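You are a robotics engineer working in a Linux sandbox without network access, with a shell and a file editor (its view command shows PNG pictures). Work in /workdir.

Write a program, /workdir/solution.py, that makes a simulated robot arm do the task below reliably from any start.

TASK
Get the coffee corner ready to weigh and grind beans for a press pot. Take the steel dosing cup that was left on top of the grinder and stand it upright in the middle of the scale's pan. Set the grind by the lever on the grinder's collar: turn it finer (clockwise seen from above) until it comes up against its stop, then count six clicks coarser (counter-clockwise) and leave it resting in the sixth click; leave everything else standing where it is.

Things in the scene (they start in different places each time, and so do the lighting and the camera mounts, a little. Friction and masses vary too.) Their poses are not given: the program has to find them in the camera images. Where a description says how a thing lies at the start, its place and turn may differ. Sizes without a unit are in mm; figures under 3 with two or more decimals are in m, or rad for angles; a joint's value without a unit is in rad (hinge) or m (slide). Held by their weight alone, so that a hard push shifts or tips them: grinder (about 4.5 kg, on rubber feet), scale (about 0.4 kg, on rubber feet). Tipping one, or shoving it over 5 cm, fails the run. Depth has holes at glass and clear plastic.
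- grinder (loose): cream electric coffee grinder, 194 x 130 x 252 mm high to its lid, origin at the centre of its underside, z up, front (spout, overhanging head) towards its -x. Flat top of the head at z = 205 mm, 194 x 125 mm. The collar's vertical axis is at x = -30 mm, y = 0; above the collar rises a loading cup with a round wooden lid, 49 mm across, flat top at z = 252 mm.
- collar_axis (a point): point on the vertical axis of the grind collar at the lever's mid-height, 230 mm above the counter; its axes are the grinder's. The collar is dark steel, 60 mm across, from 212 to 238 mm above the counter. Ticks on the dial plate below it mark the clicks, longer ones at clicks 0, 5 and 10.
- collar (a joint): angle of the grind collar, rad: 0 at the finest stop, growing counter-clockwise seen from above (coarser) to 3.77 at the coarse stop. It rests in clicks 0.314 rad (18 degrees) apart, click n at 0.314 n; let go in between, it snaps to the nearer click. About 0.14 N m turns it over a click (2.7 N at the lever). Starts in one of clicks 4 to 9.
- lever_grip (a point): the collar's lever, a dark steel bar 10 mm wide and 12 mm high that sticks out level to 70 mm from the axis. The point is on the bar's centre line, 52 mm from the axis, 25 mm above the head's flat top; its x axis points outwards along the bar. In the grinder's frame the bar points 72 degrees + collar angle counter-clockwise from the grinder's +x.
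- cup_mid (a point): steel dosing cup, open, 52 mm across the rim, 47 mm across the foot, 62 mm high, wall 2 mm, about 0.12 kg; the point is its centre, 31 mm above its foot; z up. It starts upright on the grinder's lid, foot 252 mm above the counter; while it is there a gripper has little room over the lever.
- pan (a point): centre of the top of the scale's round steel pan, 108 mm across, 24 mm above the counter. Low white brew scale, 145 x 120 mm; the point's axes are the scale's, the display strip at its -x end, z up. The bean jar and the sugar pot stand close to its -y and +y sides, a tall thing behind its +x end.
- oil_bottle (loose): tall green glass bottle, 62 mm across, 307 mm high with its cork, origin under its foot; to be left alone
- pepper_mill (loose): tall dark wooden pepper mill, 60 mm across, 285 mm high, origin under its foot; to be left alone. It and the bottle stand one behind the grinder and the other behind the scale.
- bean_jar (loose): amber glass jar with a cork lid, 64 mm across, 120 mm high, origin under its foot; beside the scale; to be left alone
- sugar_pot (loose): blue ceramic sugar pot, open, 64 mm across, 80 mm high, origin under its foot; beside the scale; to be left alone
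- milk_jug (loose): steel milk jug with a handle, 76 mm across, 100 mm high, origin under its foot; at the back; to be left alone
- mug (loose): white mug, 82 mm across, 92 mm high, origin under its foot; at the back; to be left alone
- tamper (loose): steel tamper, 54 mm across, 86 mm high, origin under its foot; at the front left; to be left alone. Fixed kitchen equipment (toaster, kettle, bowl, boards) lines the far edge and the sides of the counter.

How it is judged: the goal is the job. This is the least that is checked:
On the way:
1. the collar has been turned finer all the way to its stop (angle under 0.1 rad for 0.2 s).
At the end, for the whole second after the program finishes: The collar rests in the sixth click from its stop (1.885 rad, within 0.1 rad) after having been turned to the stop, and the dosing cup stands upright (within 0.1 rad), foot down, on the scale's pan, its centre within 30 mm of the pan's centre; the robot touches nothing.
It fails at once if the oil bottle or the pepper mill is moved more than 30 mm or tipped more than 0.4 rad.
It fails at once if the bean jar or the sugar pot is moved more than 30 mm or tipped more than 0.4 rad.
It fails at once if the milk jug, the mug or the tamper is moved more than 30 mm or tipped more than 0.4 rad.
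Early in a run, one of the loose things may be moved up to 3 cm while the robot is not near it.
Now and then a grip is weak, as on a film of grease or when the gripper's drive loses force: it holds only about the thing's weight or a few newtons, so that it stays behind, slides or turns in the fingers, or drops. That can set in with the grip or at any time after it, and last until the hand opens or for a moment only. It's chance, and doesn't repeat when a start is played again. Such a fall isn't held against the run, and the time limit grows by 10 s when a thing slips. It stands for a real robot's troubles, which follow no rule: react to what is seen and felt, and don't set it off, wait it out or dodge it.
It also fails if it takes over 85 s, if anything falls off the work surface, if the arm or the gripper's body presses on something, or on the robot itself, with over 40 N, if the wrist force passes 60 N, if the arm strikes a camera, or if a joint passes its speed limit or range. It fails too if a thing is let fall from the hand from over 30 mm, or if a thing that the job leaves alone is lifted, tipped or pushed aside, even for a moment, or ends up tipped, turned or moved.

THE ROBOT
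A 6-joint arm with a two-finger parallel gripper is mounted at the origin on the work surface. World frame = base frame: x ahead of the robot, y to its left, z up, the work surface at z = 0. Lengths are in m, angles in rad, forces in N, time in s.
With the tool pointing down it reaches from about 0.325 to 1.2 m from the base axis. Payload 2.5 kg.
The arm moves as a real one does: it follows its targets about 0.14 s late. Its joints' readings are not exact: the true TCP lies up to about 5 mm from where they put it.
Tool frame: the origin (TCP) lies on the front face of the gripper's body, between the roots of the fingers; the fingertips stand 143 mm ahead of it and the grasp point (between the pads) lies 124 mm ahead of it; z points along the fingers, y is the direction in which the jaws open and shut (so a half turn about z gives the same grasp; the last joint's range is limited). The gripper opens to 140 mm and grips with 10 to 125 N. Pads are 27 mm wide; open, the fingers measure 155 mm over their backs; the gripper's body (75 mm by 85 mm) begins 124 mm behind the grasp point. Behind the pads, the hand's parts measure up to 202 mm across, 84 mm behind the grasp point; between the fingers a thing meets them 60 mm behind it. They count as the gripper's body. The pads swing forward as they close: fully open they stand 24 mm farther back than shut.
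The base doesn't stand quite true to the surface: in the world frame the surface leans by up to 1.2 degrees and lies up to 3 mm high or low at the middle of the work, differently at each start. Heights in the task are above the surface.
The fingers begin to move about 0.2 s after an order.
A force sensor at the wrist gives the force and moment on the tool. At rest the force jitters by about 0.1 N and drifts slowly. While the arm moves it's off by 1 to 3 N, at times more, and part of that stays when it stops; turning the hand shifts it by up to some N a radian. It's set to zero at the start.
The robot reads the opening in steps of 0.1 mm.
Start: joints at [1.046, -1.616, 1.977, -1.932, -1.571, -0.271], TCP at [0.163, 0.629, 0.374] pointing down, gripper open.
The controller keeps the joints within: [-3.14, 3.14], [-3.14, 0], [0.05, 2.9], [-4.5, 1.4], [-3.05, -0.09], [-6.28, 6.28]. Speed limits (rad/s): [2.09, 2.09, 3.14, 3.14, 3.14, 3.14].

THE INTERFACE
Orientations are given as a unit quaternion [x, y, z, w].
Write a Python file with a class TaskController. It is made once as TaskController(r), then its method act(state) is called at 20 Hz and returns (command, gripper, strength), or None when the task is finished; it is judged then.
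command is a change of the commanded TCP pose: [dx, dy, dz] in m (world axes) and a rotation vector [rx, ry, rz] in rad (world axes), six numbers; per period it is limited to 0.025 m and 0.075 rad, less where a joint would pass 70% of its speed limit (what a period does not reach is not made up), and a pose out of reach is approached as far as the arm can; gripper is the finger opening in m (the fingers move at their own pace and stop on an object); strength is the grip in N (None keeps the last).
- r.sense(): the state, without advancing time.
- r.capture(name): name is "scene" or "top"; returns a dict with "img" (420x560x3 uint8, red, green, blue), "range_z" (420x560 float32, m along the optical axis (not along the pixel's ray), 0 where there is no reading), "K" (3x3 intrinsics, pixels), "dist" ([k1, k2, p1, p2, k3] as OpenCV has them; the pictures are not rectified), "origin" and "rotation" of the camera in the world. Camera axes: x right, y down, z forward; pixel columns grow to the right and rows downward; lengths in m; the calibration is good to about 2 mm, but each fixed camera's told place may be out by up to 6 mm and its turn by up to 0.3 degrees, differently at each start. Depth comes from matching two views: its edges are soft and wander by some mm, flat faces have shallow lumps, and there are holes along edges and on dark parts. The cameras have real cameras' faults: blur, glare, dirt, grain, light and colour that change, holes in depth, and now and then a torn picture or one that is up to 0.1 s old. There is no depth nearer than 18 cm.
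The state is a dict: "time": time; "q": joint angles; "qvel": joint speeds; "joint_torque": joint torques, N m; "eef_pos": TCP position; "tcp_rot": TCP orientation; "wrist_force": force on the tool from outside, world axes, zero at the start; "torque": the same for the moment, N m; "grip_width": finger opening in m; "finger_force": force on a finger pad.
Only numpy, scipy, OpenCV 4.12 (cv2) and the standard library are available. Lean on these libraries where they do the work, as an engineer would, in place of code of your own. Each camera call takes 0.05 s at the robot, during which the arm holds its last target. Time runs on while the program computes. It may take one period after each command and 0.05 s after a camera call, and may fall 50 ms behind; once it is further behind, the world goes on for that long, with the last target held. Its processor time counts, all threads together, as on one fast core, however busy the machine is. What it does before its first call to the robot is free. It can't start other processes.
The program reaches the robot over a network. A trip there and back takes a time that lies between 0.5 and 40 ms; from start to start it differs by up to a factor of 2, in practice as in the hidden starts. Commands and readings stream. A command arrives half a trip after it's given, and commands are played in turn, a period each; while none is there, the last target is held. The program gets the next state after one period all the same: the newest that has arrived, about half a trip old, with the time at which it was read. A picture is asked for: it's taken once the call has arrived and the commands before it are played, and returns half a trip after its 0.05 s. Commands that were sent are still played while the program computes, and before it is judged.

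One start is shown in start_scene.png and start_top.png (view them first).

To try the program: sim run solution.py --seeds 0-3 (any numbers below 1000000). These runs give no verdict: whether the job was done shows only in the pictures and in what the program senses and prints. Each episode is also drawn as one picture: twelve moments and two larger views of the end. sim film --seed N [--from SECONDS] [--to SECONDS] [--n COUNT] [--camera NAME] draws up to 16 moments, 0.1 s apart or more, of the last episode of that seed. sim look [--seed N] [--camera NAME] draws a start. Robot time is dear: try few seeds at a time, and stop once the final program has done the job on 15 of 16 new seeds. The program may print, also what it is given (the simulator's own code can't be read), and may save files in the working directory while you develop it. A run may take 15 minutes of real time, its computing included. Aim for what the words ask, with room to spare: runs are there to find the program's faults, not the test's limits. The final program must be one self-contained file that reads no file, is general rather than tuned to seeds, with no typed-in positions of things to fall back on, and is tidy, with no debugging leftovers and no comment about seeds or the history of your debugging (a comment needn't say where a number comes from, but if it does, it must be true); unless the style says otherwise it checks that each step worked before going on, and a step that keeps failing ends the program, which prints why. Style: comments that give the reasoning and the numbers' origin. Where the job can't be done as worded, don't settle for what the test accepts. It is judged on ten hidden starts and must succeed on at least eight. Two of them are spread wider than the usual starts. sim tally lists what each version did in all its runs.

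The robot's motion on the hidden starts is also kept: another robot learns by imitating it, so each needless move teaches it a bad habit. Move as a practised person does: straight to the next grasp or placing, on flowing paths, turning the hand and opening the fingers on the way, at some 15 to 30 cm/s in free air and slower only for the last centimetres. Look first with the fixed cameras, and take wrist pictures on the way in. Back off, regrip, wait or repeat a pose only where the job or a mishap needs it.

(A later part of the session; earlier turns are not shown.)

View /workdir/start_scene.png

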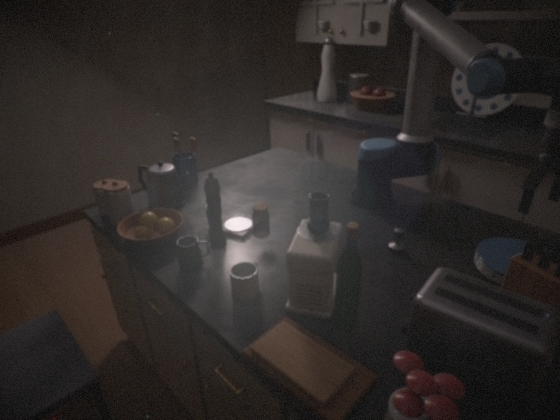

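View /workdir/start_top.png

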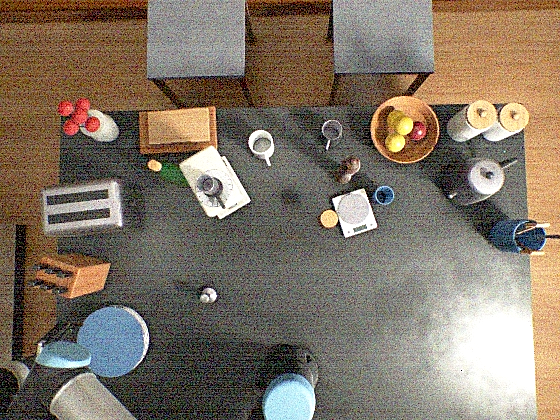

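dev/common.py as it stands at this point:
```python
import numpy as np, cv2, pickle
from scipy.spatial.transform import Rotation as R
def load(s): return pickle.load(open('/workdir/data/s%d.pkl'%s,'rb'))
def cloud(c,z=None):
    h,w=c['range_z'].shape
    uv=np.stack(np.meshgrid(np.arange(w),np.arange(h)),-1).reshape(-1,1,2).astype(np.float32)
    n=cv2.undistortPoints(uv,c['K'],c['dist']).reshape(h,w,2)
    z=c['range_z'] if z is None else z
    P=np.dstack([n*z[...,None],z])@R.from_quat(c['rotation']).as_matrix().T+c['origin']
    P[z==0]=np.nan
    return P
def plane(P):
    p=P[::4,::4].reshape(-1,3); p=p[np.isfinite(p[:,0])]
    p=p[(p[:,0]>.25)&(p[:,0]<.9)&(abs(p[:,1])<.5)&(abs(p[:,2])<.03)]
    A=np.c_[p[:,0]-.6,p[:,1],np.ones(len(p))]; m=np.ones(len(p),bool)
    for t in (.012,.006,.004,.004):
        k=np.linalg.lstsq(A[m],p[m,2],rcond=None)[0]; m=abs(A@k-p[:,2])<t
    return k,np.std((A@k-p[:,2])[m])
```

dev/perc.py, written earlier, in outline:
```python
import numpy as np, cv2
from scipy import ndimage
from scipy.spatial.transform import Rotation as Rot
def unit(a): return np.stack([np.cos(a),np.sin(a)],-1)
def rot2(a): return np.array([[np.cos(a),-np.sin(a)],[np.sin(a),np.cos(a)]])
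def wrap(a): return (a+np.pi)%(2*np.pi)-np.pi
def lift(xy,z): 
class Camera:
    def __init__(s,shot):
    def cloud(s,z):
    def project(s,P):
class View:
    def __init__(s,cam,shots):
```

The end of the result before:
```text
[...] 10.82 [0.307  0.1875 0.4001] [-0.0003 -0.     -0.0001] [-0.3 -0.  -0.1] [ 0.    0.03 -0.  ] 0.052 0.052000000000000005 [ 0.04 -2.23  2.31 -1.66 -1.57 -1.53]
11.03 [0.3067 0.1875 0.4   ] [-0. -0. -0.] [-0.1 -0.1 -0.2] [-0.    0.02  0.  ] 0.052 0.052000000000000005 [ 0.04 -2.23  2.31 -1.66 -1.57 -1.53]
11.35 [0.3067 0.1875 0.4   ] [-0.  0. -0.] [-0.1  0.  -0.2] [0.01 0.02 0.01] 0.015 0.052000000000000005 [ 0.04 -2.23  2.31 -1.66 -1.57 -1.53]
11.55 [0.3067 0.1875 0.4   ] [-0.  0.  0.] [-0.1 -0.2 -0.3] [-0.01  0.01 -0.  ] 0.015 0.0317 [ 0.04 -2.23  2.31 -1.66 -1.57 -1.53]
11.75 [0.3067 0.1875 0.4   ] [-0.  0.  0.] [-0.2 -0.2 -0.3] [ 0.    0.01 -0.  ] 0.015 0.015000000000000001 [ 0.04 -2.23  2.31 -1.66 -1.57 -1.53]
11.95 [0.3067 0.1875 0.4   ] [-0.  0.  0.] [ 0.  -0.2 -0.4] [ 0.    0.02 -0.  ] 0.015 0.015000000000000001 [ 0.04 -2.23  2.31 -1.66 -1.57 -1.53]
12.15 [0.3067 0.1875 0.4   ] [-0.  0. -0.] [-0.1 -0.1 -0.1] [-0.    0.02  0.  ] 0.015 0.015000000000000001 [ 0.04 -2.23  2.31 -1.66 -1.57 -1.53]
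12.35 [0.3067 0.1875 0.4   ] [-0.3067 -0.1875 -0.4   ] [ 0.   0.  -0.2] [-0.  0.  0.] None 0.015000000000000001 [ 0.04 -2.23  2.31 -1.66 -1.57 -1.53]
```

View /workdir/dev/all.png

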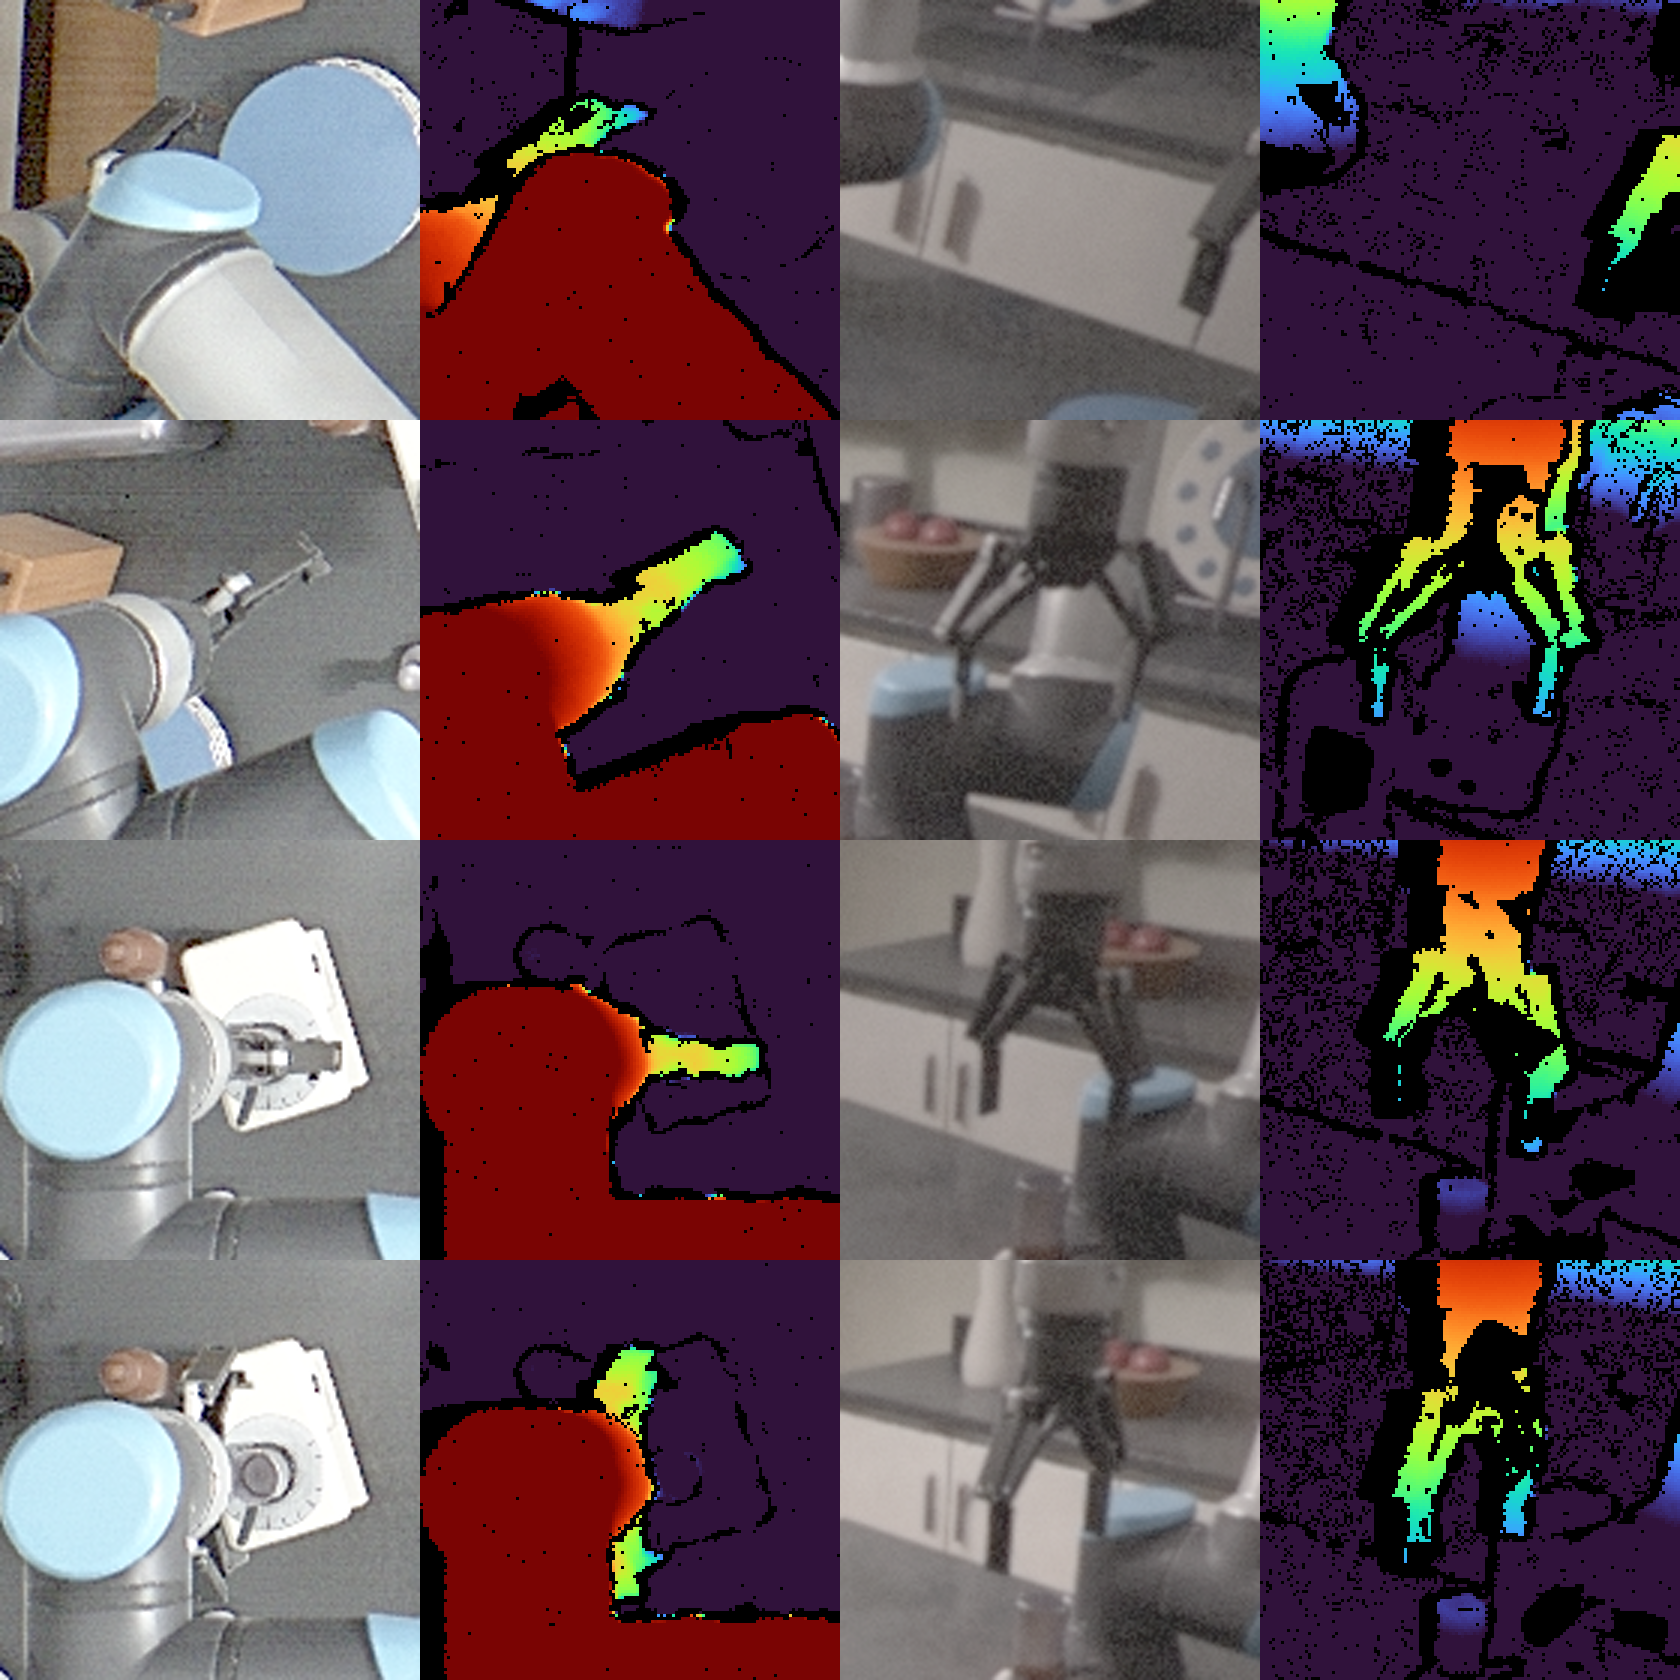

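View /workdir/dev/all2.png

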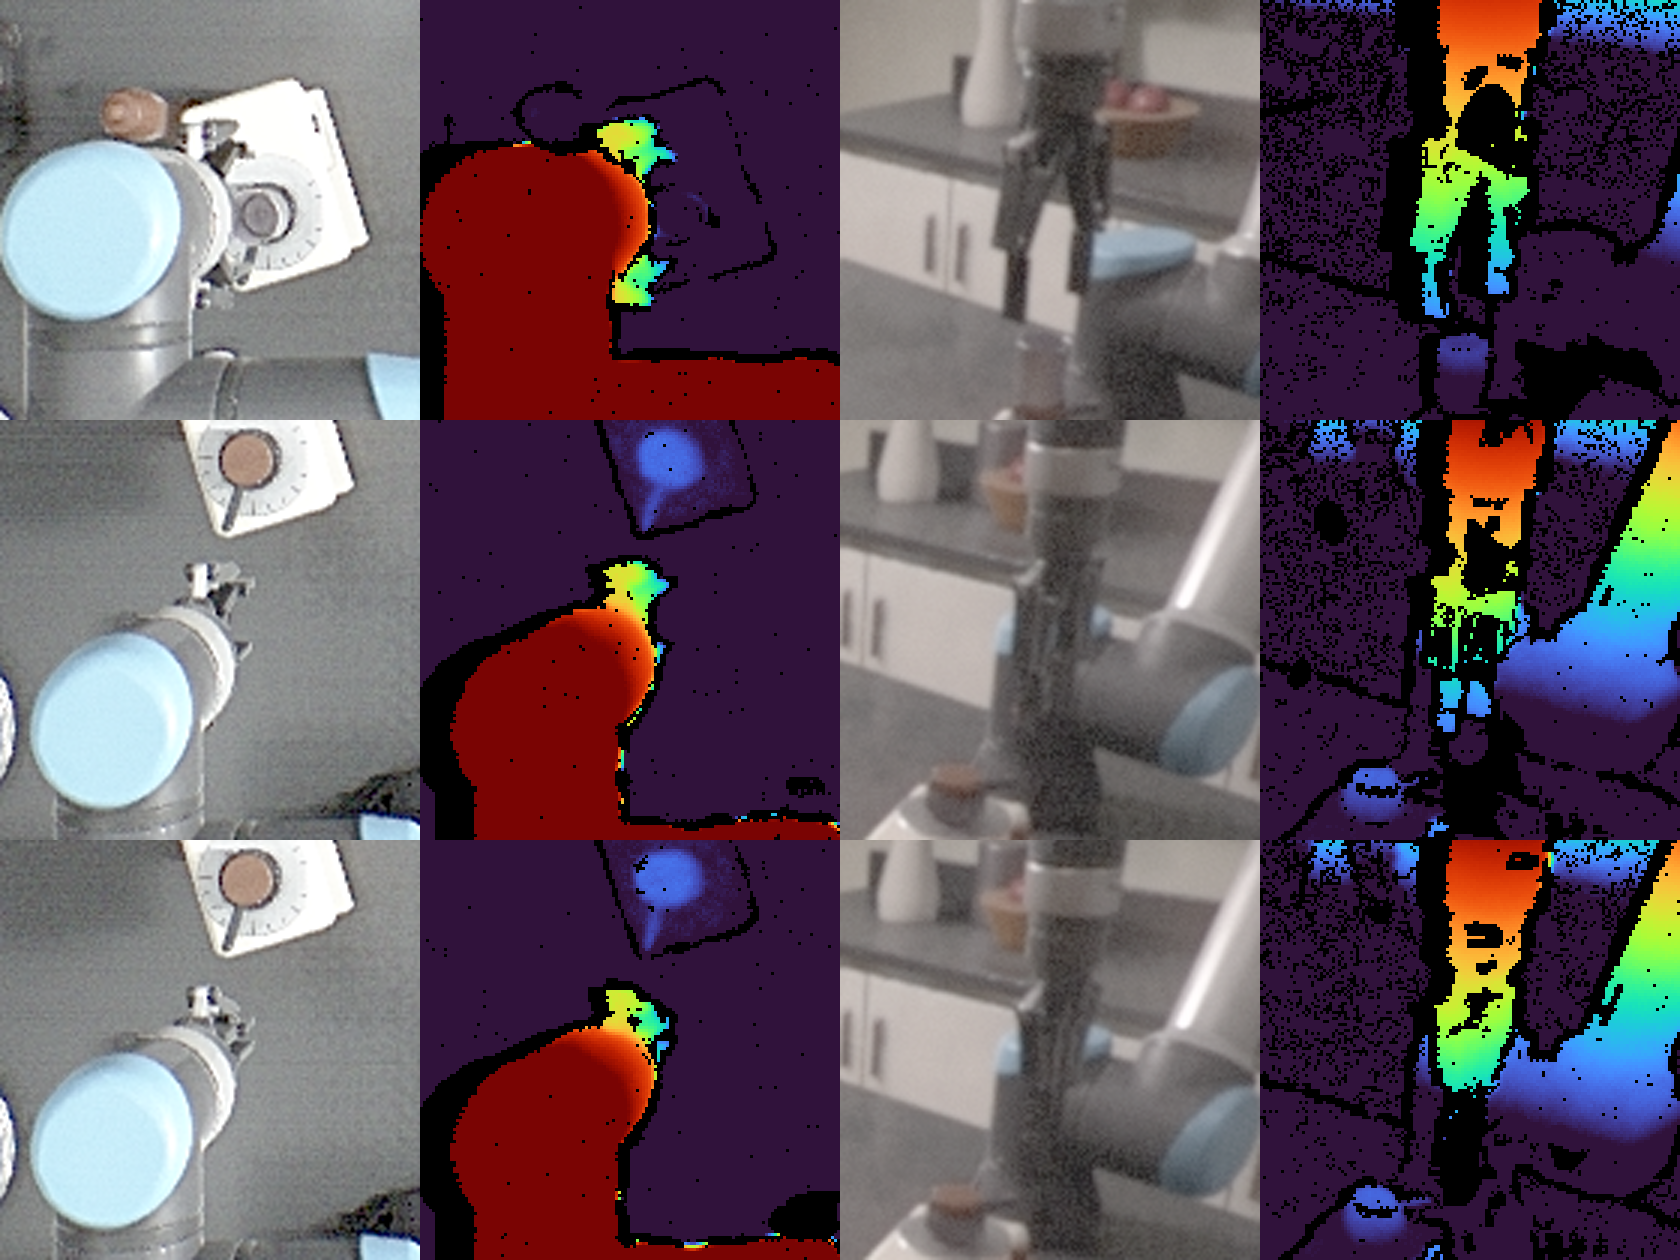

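```bash
cd /workdir; cp data/x.pkl data/x3.pkl; cat > dev/v6.py <<'E'
import sys; sys.path.insert(0,'dev')
from common import *
log,shots=pickle.load(open('data/x3.pkl','rb'))
T=[]
for st,t,sc in shots[1:]:
    P=cloud(t); ok=np.isfinite(P[...,0]); Rq=R.from_euler('z',st['q'][0]).as_matrix()
    Q=(P[ok]-st['eef_pos'])@Rq; col=t['img'][ok][:,::-1]
    m=(abs(Q[:,0])<.1)&(abs(Q[:,1])<.1)&(Q[:,2]>.2); Q=Q[m]; col=col[m]
    a=np.zeros((400,400,3),np.uint8); b=a.copy(); c=a.copy()
    hc=cv2.applyColorMap(np.clip((Q[:,2]-.3)/.09*255,0,255).astype(np.uint8)[:,None],cv2.COLORMAP_TURBO)[:,0]
    for q,k,h in zip(Q,col,hc):
        cv2.circle(a,(int(200-q[1]*2000),int(200-q[0]*2000)),1,h.tolist(),-1)
        cv2.circle(c,(int(200-q[1]*2000),int(200-q[0]*2000)),1,k.tolist(),-1)
        cv2.circle(b,(int(200+q[0]*2000),int(400-(q[2]-.2)*2000)),1,k.tolist(),-1)
    for i in(a,c): cv2.circle(i,(200,200),92,(255,255,255),1)
    T.append(np.vstack([a,c,b])); print(np.median(Q[np.hypot(Q[:,0],Q[:,1])<.02,2]))
cv2.imwrite('dev/all.png',np.hstack(T[:2]+T[3:5]))
E
python3 dev/v6.py
cat >> dev/perc.py <<'E'

def grid(centre,half,cell):
    xs=np.arange(-half[0],half[0]+1e-9,cell)+centre[0]; ys=np.arange(-half[1],half[1]+1e-9,cell)+centre[1]
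    return np.stack(np.meshgrid(xs,ys,indexing='ij'),-1)
def match_plate(v,size,z,tol,centre,half,yaws,cell):
    reach=np.hypot(*size)/2+.02
    G=grid(centre,np.add(half,reach),cell); uv=v.cam.project(lift(G,z)).astype(np.float32)
    E=np.where(v.H<z-tol,-1.,np.where(v.H<z+tol,1.,0.)).astype(np.float32)
    E=cv2.remap(E,uv[...,0],uv[...,1],cv2.INTER_LINEAR)
    n=int(reach/cell); L=grid((0,0),(n*cell,n*cell),cell); best=(-9,)
    for yaw in yaws:
        out=(np.abs(L@rot2(yaw))-np.divide(size,2)).max(-1)
        T=(np.clip(-out/cell,-1,1)*(out<.016)).astype(np.float32)
        T*=np.where(out<-.016,.3,1)
        S=cv2.matchTemplate(E,T,cv2.TM_CCORR)/np.abs(T).sum()
        i,j=np.unravel_index(S.argmax(),S.shape)
        if S[i,j]>best[0]: best=(S[i,j],G[i+n,j+n],yaw)
    return best
def find_plate(v,size,z,tol):
    sc,c,yaw=match_plate(v,size,z,tol,(.62,0),(.28,.48),np.radians(np.arange(-80,81,10)),.008)
    return match_plate(v,size,z,tol,c,(.012,.012),yaw+np.radians(np.arange(-8,8.1,1)),.002)
def head_edges(v,c,yaw):
    a=np.linspace(-1,1,21); hx,hy=np.divide(HEAD,2); P=[];N=[]
    for n,t,d,l in (((1,0),(0,1),hx,hy),((-1,0),(0,1),hx,hy),((0,1),(1,0),hy,hx),((0,-1),(1,0),hy,hx)):
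        p=np.multiply(n,d)+np.outer(a*(l-.015),t)
        facing=(v.cam.o[:2]-c-rot2(yaw)@np.multiply(n,d))@(rot2(yaw)@n)
        if facing<.02: P.append(p); N.append(np.tile(n,(len(a),1)))
    return np.vstack(P),np.vstack(N)
def refine_head(v,c,yaw):
    P,N=head_edges(v,c,yaw); D=grid((0,0),(.005,.005),.001).reshape(-1,1,2); best=(-1e9,)
    for y in yaw+np.radians(np.arange(-3.5,3.6,.5)):
        p=c+D+P@rot2(y).T; n=N@rot2(y).T*.0025
        g=v.sample(v.grey,lift(p-n,.203))-v.sample(v.grey,lift(p+n,.203))
        S=g.mean(1)-.2e6*(D[:,0]**2).sum(1)
        if S.max()>best[0]: best=(S.max(),c+D[S.argmax(),0],y)
    return best
def lever_angle(v,axis,yaw):
    A=yaw+np.radians(np.arange(60,300,1.)); r=np.arange(.040,.067,.003)
    p=axis+unit(A)[:,None]*r[:,None]; t=unit(A+np.pi/2)[:,None]
    f=lambda im,o: v.sample(im,lift(p+t*o,.233))
    dark=(np.minimum(f(v.grey,.010),f(v.grey,-.010))-(f(v.grey,.002)+f(v.grey,-.002))/2).mean(1)
    Hn=np.clip(np.nan_to_num(v.H,nan=.21),.205,.24)
    high=(f(Hn,0)-(f(Hn,.014)+f(Hn,-.014))/2).mean(1)
    return A[dark.argmax()]-yaw,dark.max(),A[high.argmax()]-yaw,high.max()
def ring(v,c,rings,half):
    D=grid((0,0),(half,half),.001).reshape(-1,1,2); u=unit(np.linspace(0,2*np.pi,36,endpoint=False)); S=0
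    for r,z in rings:
        f=lambda q: v.sample(v.grey,lift(c+D+u*q,z))
        a,b,d=f(r-.003),f(r),f(r+.003)
        S=S+np.sqrt(np.abs(a-b)+np.abs(b-d)).mean(1)
    return c+D[S.argmax(),0]
E
cat > dev/t1.py <<'E'
import sys,time; sys.path.insert(0,'dev')
from common import load
from perc import *
T=[]
for s in range(12):
    d=load(s); t0=time.time(); cam=Camera(d['top'][0]); v=View(cam,d['top'][:3]); t1=time.time()
    sg,c0,y0=find_plate(v,HEAD,.205,.015); ss,cs,ys=find_plate(v,(.145,.12),.022,.011); t2=time.time()
    e,c,y=refine_head(v,c0,y0); ax=c+AXIS_X*unit(y); la=lever_angle(v,ax,y)
    cup=ring(v,ax,[(.025,.314),(.022,.254)],.012)
    v2=View(Camera(d['scene'][0]),d['scene'][:3]); g2=match_plate(v2,HEAD,.205,.015,c,(.03,.03),[y],.002); s2=match_plate(v2,(.145,.12),.022,.011,cs,(.03,.03),[ys],.002)
    print(s,'G %.2f'%sg,c.round(3),'%.0f'%np.degrees(y),'ref',((c-c0)*1e3).round(),'%.1f'%np.degrees(y-y0),'click %.2f (%.0f) %.2f (%.3f)'%((la[0]-1.2566)/.31416,la[1],(la[2]-1.2566)/.31416,la[3]),'cup',((cup-ax)*1e3).round(),'S %.2f'%ss,cs.round(3),'%.0f'%np.degrees(ys),'scene %.2f'%g2[0],((g2[1]-c)*1e3).round(),'%.2f'%s2[0],((s2[1]-cs)*1e3).round(),'t %.2f %.2f'%(t1-t0,t2-t1))
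    row=[]
    for cc,yy,z,sz in((c,y,.205,HEAD),(cup,y,.314,None),(cs,ys,.024,(.145,.12))):
        G=cc+grid((0,0),(.11,.11) if sz else(.055,.055),.0007 if sz else .00035)[::-1,::-1]@rot2(yy).T; uv=cam.project(lift(G,z)).astype(np.float32)
        im=cv2.remap(v.rgb.astype(np.uint8)[...,::-1],uv[...,0],uv[...,1],cv2.INTER_CUBIC).copy(); n=im.shape[0]//2
        if sz: cv2.rectangle(im,(n-int(sz[1]/.0014),n-int(sz[0]/.0014)),(n+int(sz[1]/.0014),n+int(sz[0]/.0014)),(0,0,255))
        else: cv2.circle(im,(n,n),int(.026/.00035),(0,0,255))
        if z==.024: cv2.circle(im,(n,n-int(.012/.0007)),int(.054/.0007),(0,0,255))
        row.append(im[:314,:314])
    T.append(np.hstack(row))
cv2.imwrite('dev/all2.png',np.vstack([np.hstack(T[i:i+2]) for i in range(0,12,2)]))
E
python3 dev/t1.py
```

View /workdir/dev/all.png

View /workdir/dev/all2.png

```text
0.27608775730338353
0.2763630458045667
0.27663490938696095
0.2764882500176277
0.27645171684428527
0.27662697618804133
0 G 0.66 [ 0.584 -0.283] 18 ref [-1.  2.] 0.5 click 3.94 (96) 3.89 (0.024) cup [5. 0.] S 0.81 [0.594 0.168] -3 scene 0.42 [31. 17.] 0.57 [20.  6.] t 0.05 0.07
1 G 0.70 [0.597 0.082] -14 ref [ 0. -3.] 1.0 click 9.00 (97) 8.94 (0.026) cup [ 0. -4.] S 0.87 [ 0.64  -0.228] 10 scene 0.52 [ 7. 21.] 0.42 [ 6. 16.] t 0.04 0.07
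2 G 0.68 [ 0.573 -0.284] -14 ref [-2.  1.] -0.5 click 3.94 (78) 3.94 (0.024) cup [ 3. -5.] S 0.80 [0.556 0.26 ] 10 scene 0.46 [ 5. 25.] 0.66 [-2. 10.] t 0.04 0.07
3 G 0.70 [0.484 0.193] 18 ref [-1. -2.] 0.5 click 3.83 (133) 3.89 (0.023) cup [ 7. -9.] S 0.83 [ 0.514 -0.236] 14 scene 0.57 [23. 11.] 0.48 [ 8. 12.] t 0.03 0.07
4 G 0.69 [ 0.597 -0.272] -5 ref [0. 1.] -1.0 click 8.11 (143) 8.11 (0.024) cup [-2.  2.] S 0.86 [0.614 0.162] 11 scene 0.43 [23. 23.] 0.57 [8. 8.] t 0.04 0.07
5 G 0.68 [ 0.467 -0.219] 1 ref [-2.  2.] 1.0 click 7.06 (106) 7.28 (0.021) cup [4. 4.] S 0.83 [0.592 0.276] 8 scene 0.48 [25. 17.] 0.56 [8. 4.] t 0.04 0.08
6 G 0.70 [0.513 0.228] 30 ref [ 2. -1.] 0.5 click 7.94 (142) 8.00 (0.024) cup [  6. -11.] S 0.86 [ 0.432 -0.104] 16 scene 0.63 [29. 15.] 0.45 [20. 14.] t 0.04 0.07
7 G 0.67 [ 0.462 -0.183] 2 ref [1. 2.] 0.5 click 7.00 (126) 7.00 (0.025) cup [-3.  0.] S 0.84 [0.634 0.16 ] -13 scene 0.49 [15. 31.] 0.59 [ 4. 14.] t 0.03 0.06
8 G 0.70 [0.59  0.325] 10 ref [-1. -2.] 1.5 click 4.83 (109) 4.78 (0.027) cup [4. 0.] S 0.87 [ 0.502 -0.174] 2 scene 0.55 [25. 11.] 0.44 [16. 10.] t 0.04 0.07
9 G 0.65 [ 0.494 -0.111] -2 ref [-3.  0.] -0.5 click 4.83 (110) 4.89 (0.024) cup [5. 9.] S 0.82 [0.502 0.302] 8 scene 0.48 [13. 23.] 0.62 [-0.  8.] t 0.04 0.07
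10 G 0.71 [0.565 0.209] -14 ref [ 0. -2.] 0.5 click 8.94 (134) 8.94 (0.024) cup [ 3. -1.] S 0.82 [ 0.508 -0.206] 14 scene 0.52 [17. 17.] 0.39 [28. 18.] t 0.03 0.07
11 G 0.68 [ 0.629 -0.127] 10 ref [0. 0.] 0.0 click 4.89 (71) 5.06 (0.023) cup [-2. 10.] S 0.83 [0.528 0.298] -4 scene 0.43 [23. 15.] 0.48 [14.  6.] t 0.03 0.07
```

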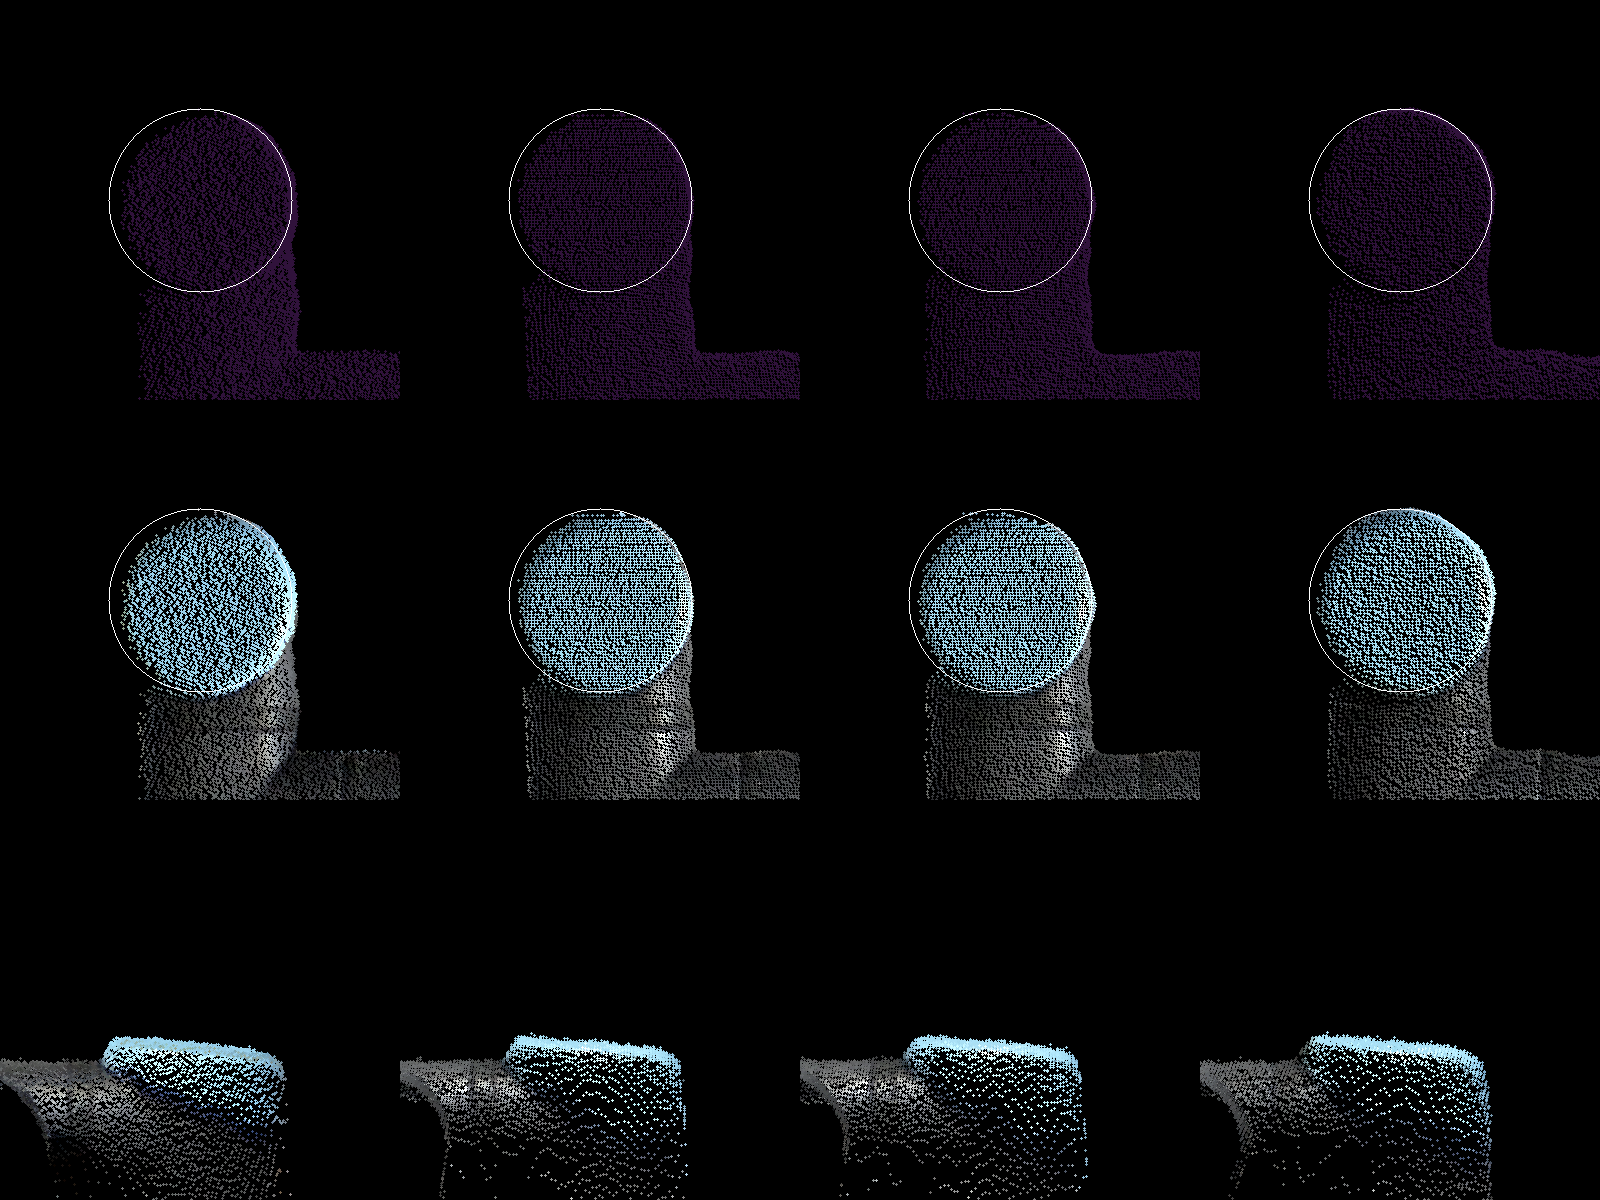

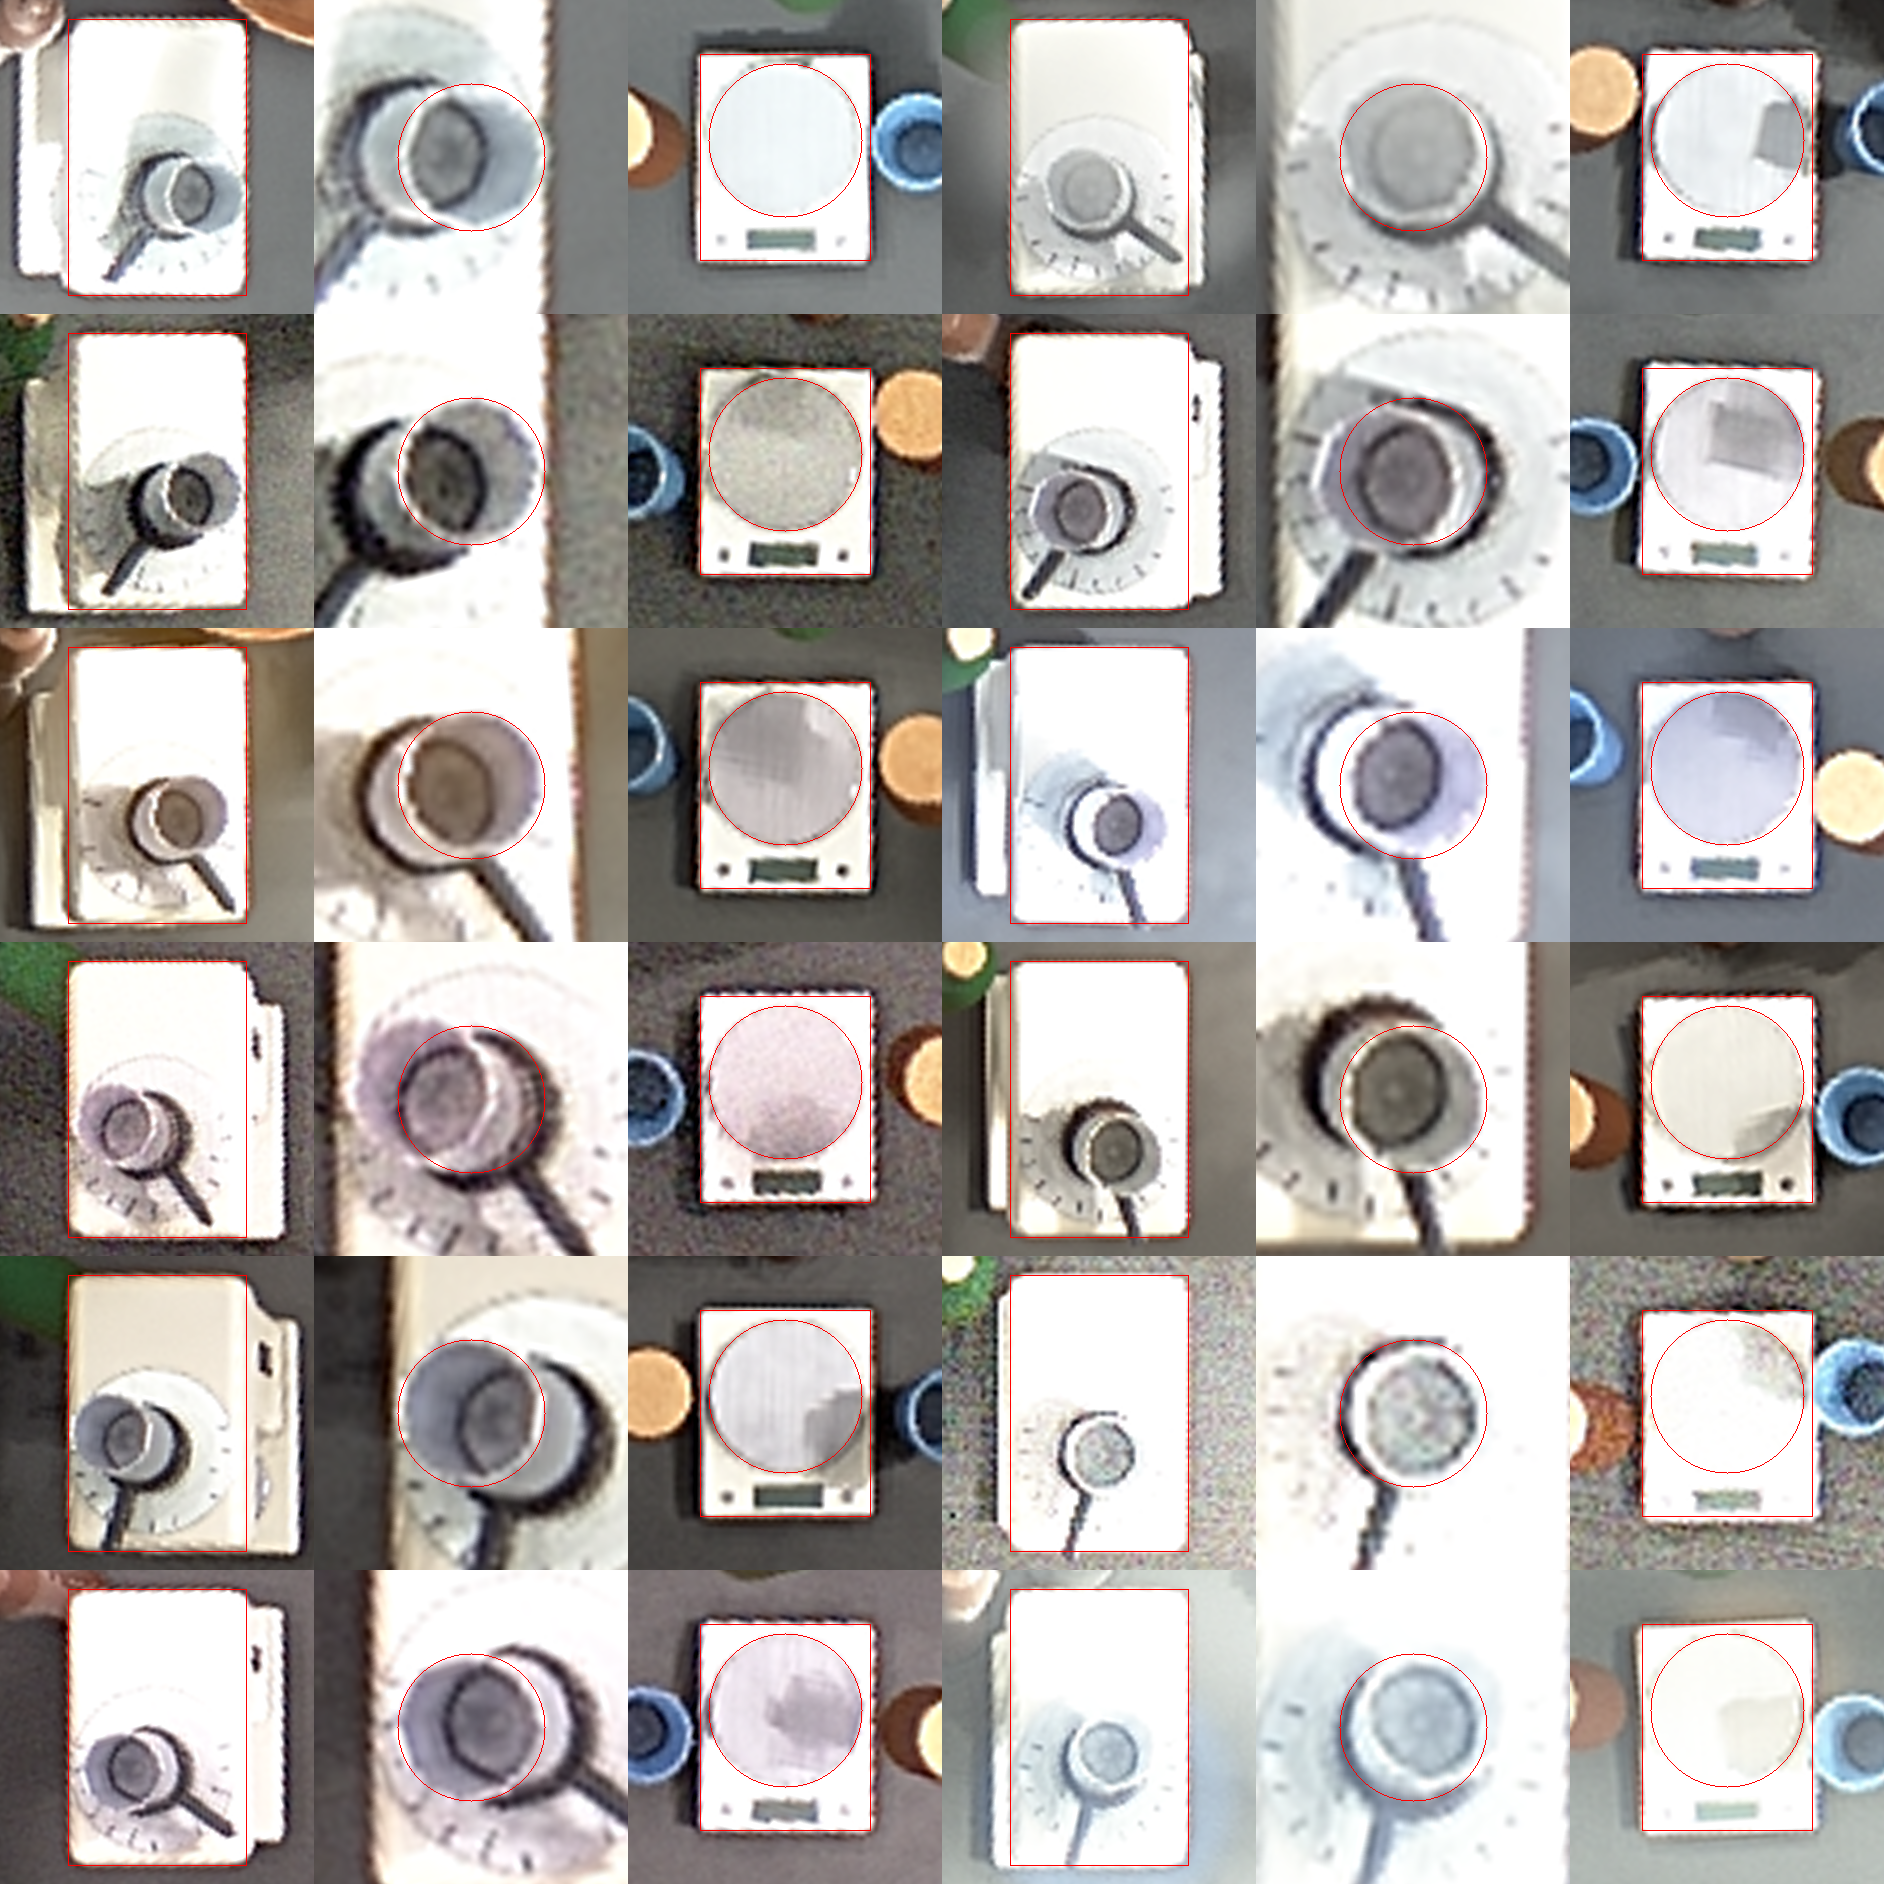

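```bash
cd /workdir; cat > dev/t2.py <<'E'
import sys,time; sys.path.insert(0,'dev')
from common import load
from perc import *
def depth_cup(v,c,foot):
    G=grid(c,(.056,.056),.002); uv=v.cam.project(lift(G,foot+.031)).astype(np.float32)
    H=np.where(np.isnan(v.H),-1,v.H).astype(np.float32)
    ok=(H>-.5).astype(np.float32); Hf=np.where(ok>0,H,cv2.blur(H*ok,(5,5))/np.maximum(cv2.blur(ok,(5,5)),1e-3))
    W=cv2.remap(np.clip((Hf-foot+.014)/.012,0,1).astype(np.float32),uv[...,0],uv[...,1],1)*(np.linalg.norm(G-c,axis=-1)<.05)
    return (G*W[...,None]).sum((0,1))/W.sum()
def col_cup(v,c,foot,rf,half=.007):
    D=grid((0,0),(half,half),.001).reshape(-1,1,2); u=unit(np.linspace(0,2*np.pi,36,endpoint=False))
    lean=(v.cam.o[:2]-c)*.06/(v.cam.o[2]-foot); vis=np.linalg.norm(u*rf+lean,axis=1)<.023
    f=lambda q,z,u=u: v.sample(v.grey,lift(c+D+u*q,z))
    floor=((f(rf+.004,foot+.003,u[vis])+f(rf-.004,foot+.003,u[vis]))/2-f(rf,foot+.003,u[vis])).mean(1)
    return c+D[floor.argmax(),0],floor.max()
T=[]
for s in range(12):
    d=load(s); cam=Camera(d['top'][0]); v=View(cam,d['top'][:3])
    sg,c0,y0=find_plate(v,HEAD,.205,.015); e,c,y=refine_head(v,c0,y0); ax=c+AXIS_X*unit(y)
    a=depth_cup(v,ax,.252); r=[col_cup(v,a,.252,rf) for rf in(.017,.0185,.020,.0215)]
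    print(s,((a-ax)*1e3).round(1),[(((k-ax)*1e3).round().tolist(),int(m)) for k,m in r])
    row=[]
    for cup in (ax,a,r[1][0]):
        G=cup+grid((0,0),(.05,.05),.00035)[::-1,::-1]; uv=cam.project(lift(G,.314)).astype(np.float32)
        im=cv2.remap(v.rgb.astype(np.uint8)[...,::-1],uv[...,0],uv[...,1],cv2.INTER_CUBIC).copy(); n=im.shape[0]//2
        cv2.circle(im,(n,n),int(.026/.00035),(0,0,255)); row.append(im[:284,:284])
    T.append(np.hstack(row))
cv2.imwrite('dev/all2.png',np.vstack([np.hstack(T[i:i+2]) for i in range(0,12,2)]))
E
python3 dev/t2.py
```

View /workdir/dev/all2.png

```text
0 [ 6.1 -0.8] [([7.0, -5.0], 30), ([6.0, -4.0], 33), ([6.0, -2.0], 34), ([5.0, 0.0], 34)]
1 [ 4.1 -1.4] [([3.0, 1.0], 9), ([4.0, -1.0], 11), ([4.0, -2.0], 11), ([2.0, -4.0], 10)]
2 [ 4.1 -4.7] [([4.0, -8.0], 34), ([3.0, -7.0], 38), ([3.0, -5.0], 38), ([3.0, -3.0], 35)]
3 [2.1 0.3] [([0.0, 3.0], 22), ([0.0, 2.0], 27), ([1.0, 0.0], 29), ([1.0, -2.0], 28)]
4 [0.2 1.4] [([0.0, -3.0], 18), ([-1.0, -1.0], 21), ([-1.0, 0.0], 20), ([-2.0, 2.0], 20)]
5 [3.7 1.3] [([5.0, -1.0], 36), ([5.0, 0.0], 39), ([6.0, 2.0], 40), ([7.0, 4.0], 37)]
6 [-0.7  5.2] [([-2.0, 10.0], 29), ([-1.0, 9.0], 35), ([-1.0, 7.0], 37), ([-1.0, 5.0], 38)]
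7 [-2.3 -0.4] [([-4.0, -3.0], 29), ([-3.0, -1.0], 35), ([-2.0, -0.0], 36), ([-2.0, 2.0], 32)]
8 [4.5 2.5] [([5.0, 7.0], 22), ([5.0, 5.0], 25), ([5.0, 3.0], 27), ([5.0, 1.0], 26)]
9 [3.2 2.8] [([2.0, -0.0], 24), ([2.0, 1.0], 36), ([2.0, 3.0], 37), ([3.0, 5.0], 32)]
10 [ 2.2 -0.4] [([3.0, 5.0], 28), ([3.0, 3.0], 34), ([3.0, 2.0], 35), ([3.0, -0.0], 35)]
11 [4.4 1.8] [([7.0, -0.0], 23), ([6.0, 2.0], 27), ([5.0, 3.0], 26), ([4.0, 4.0], 24)]
```

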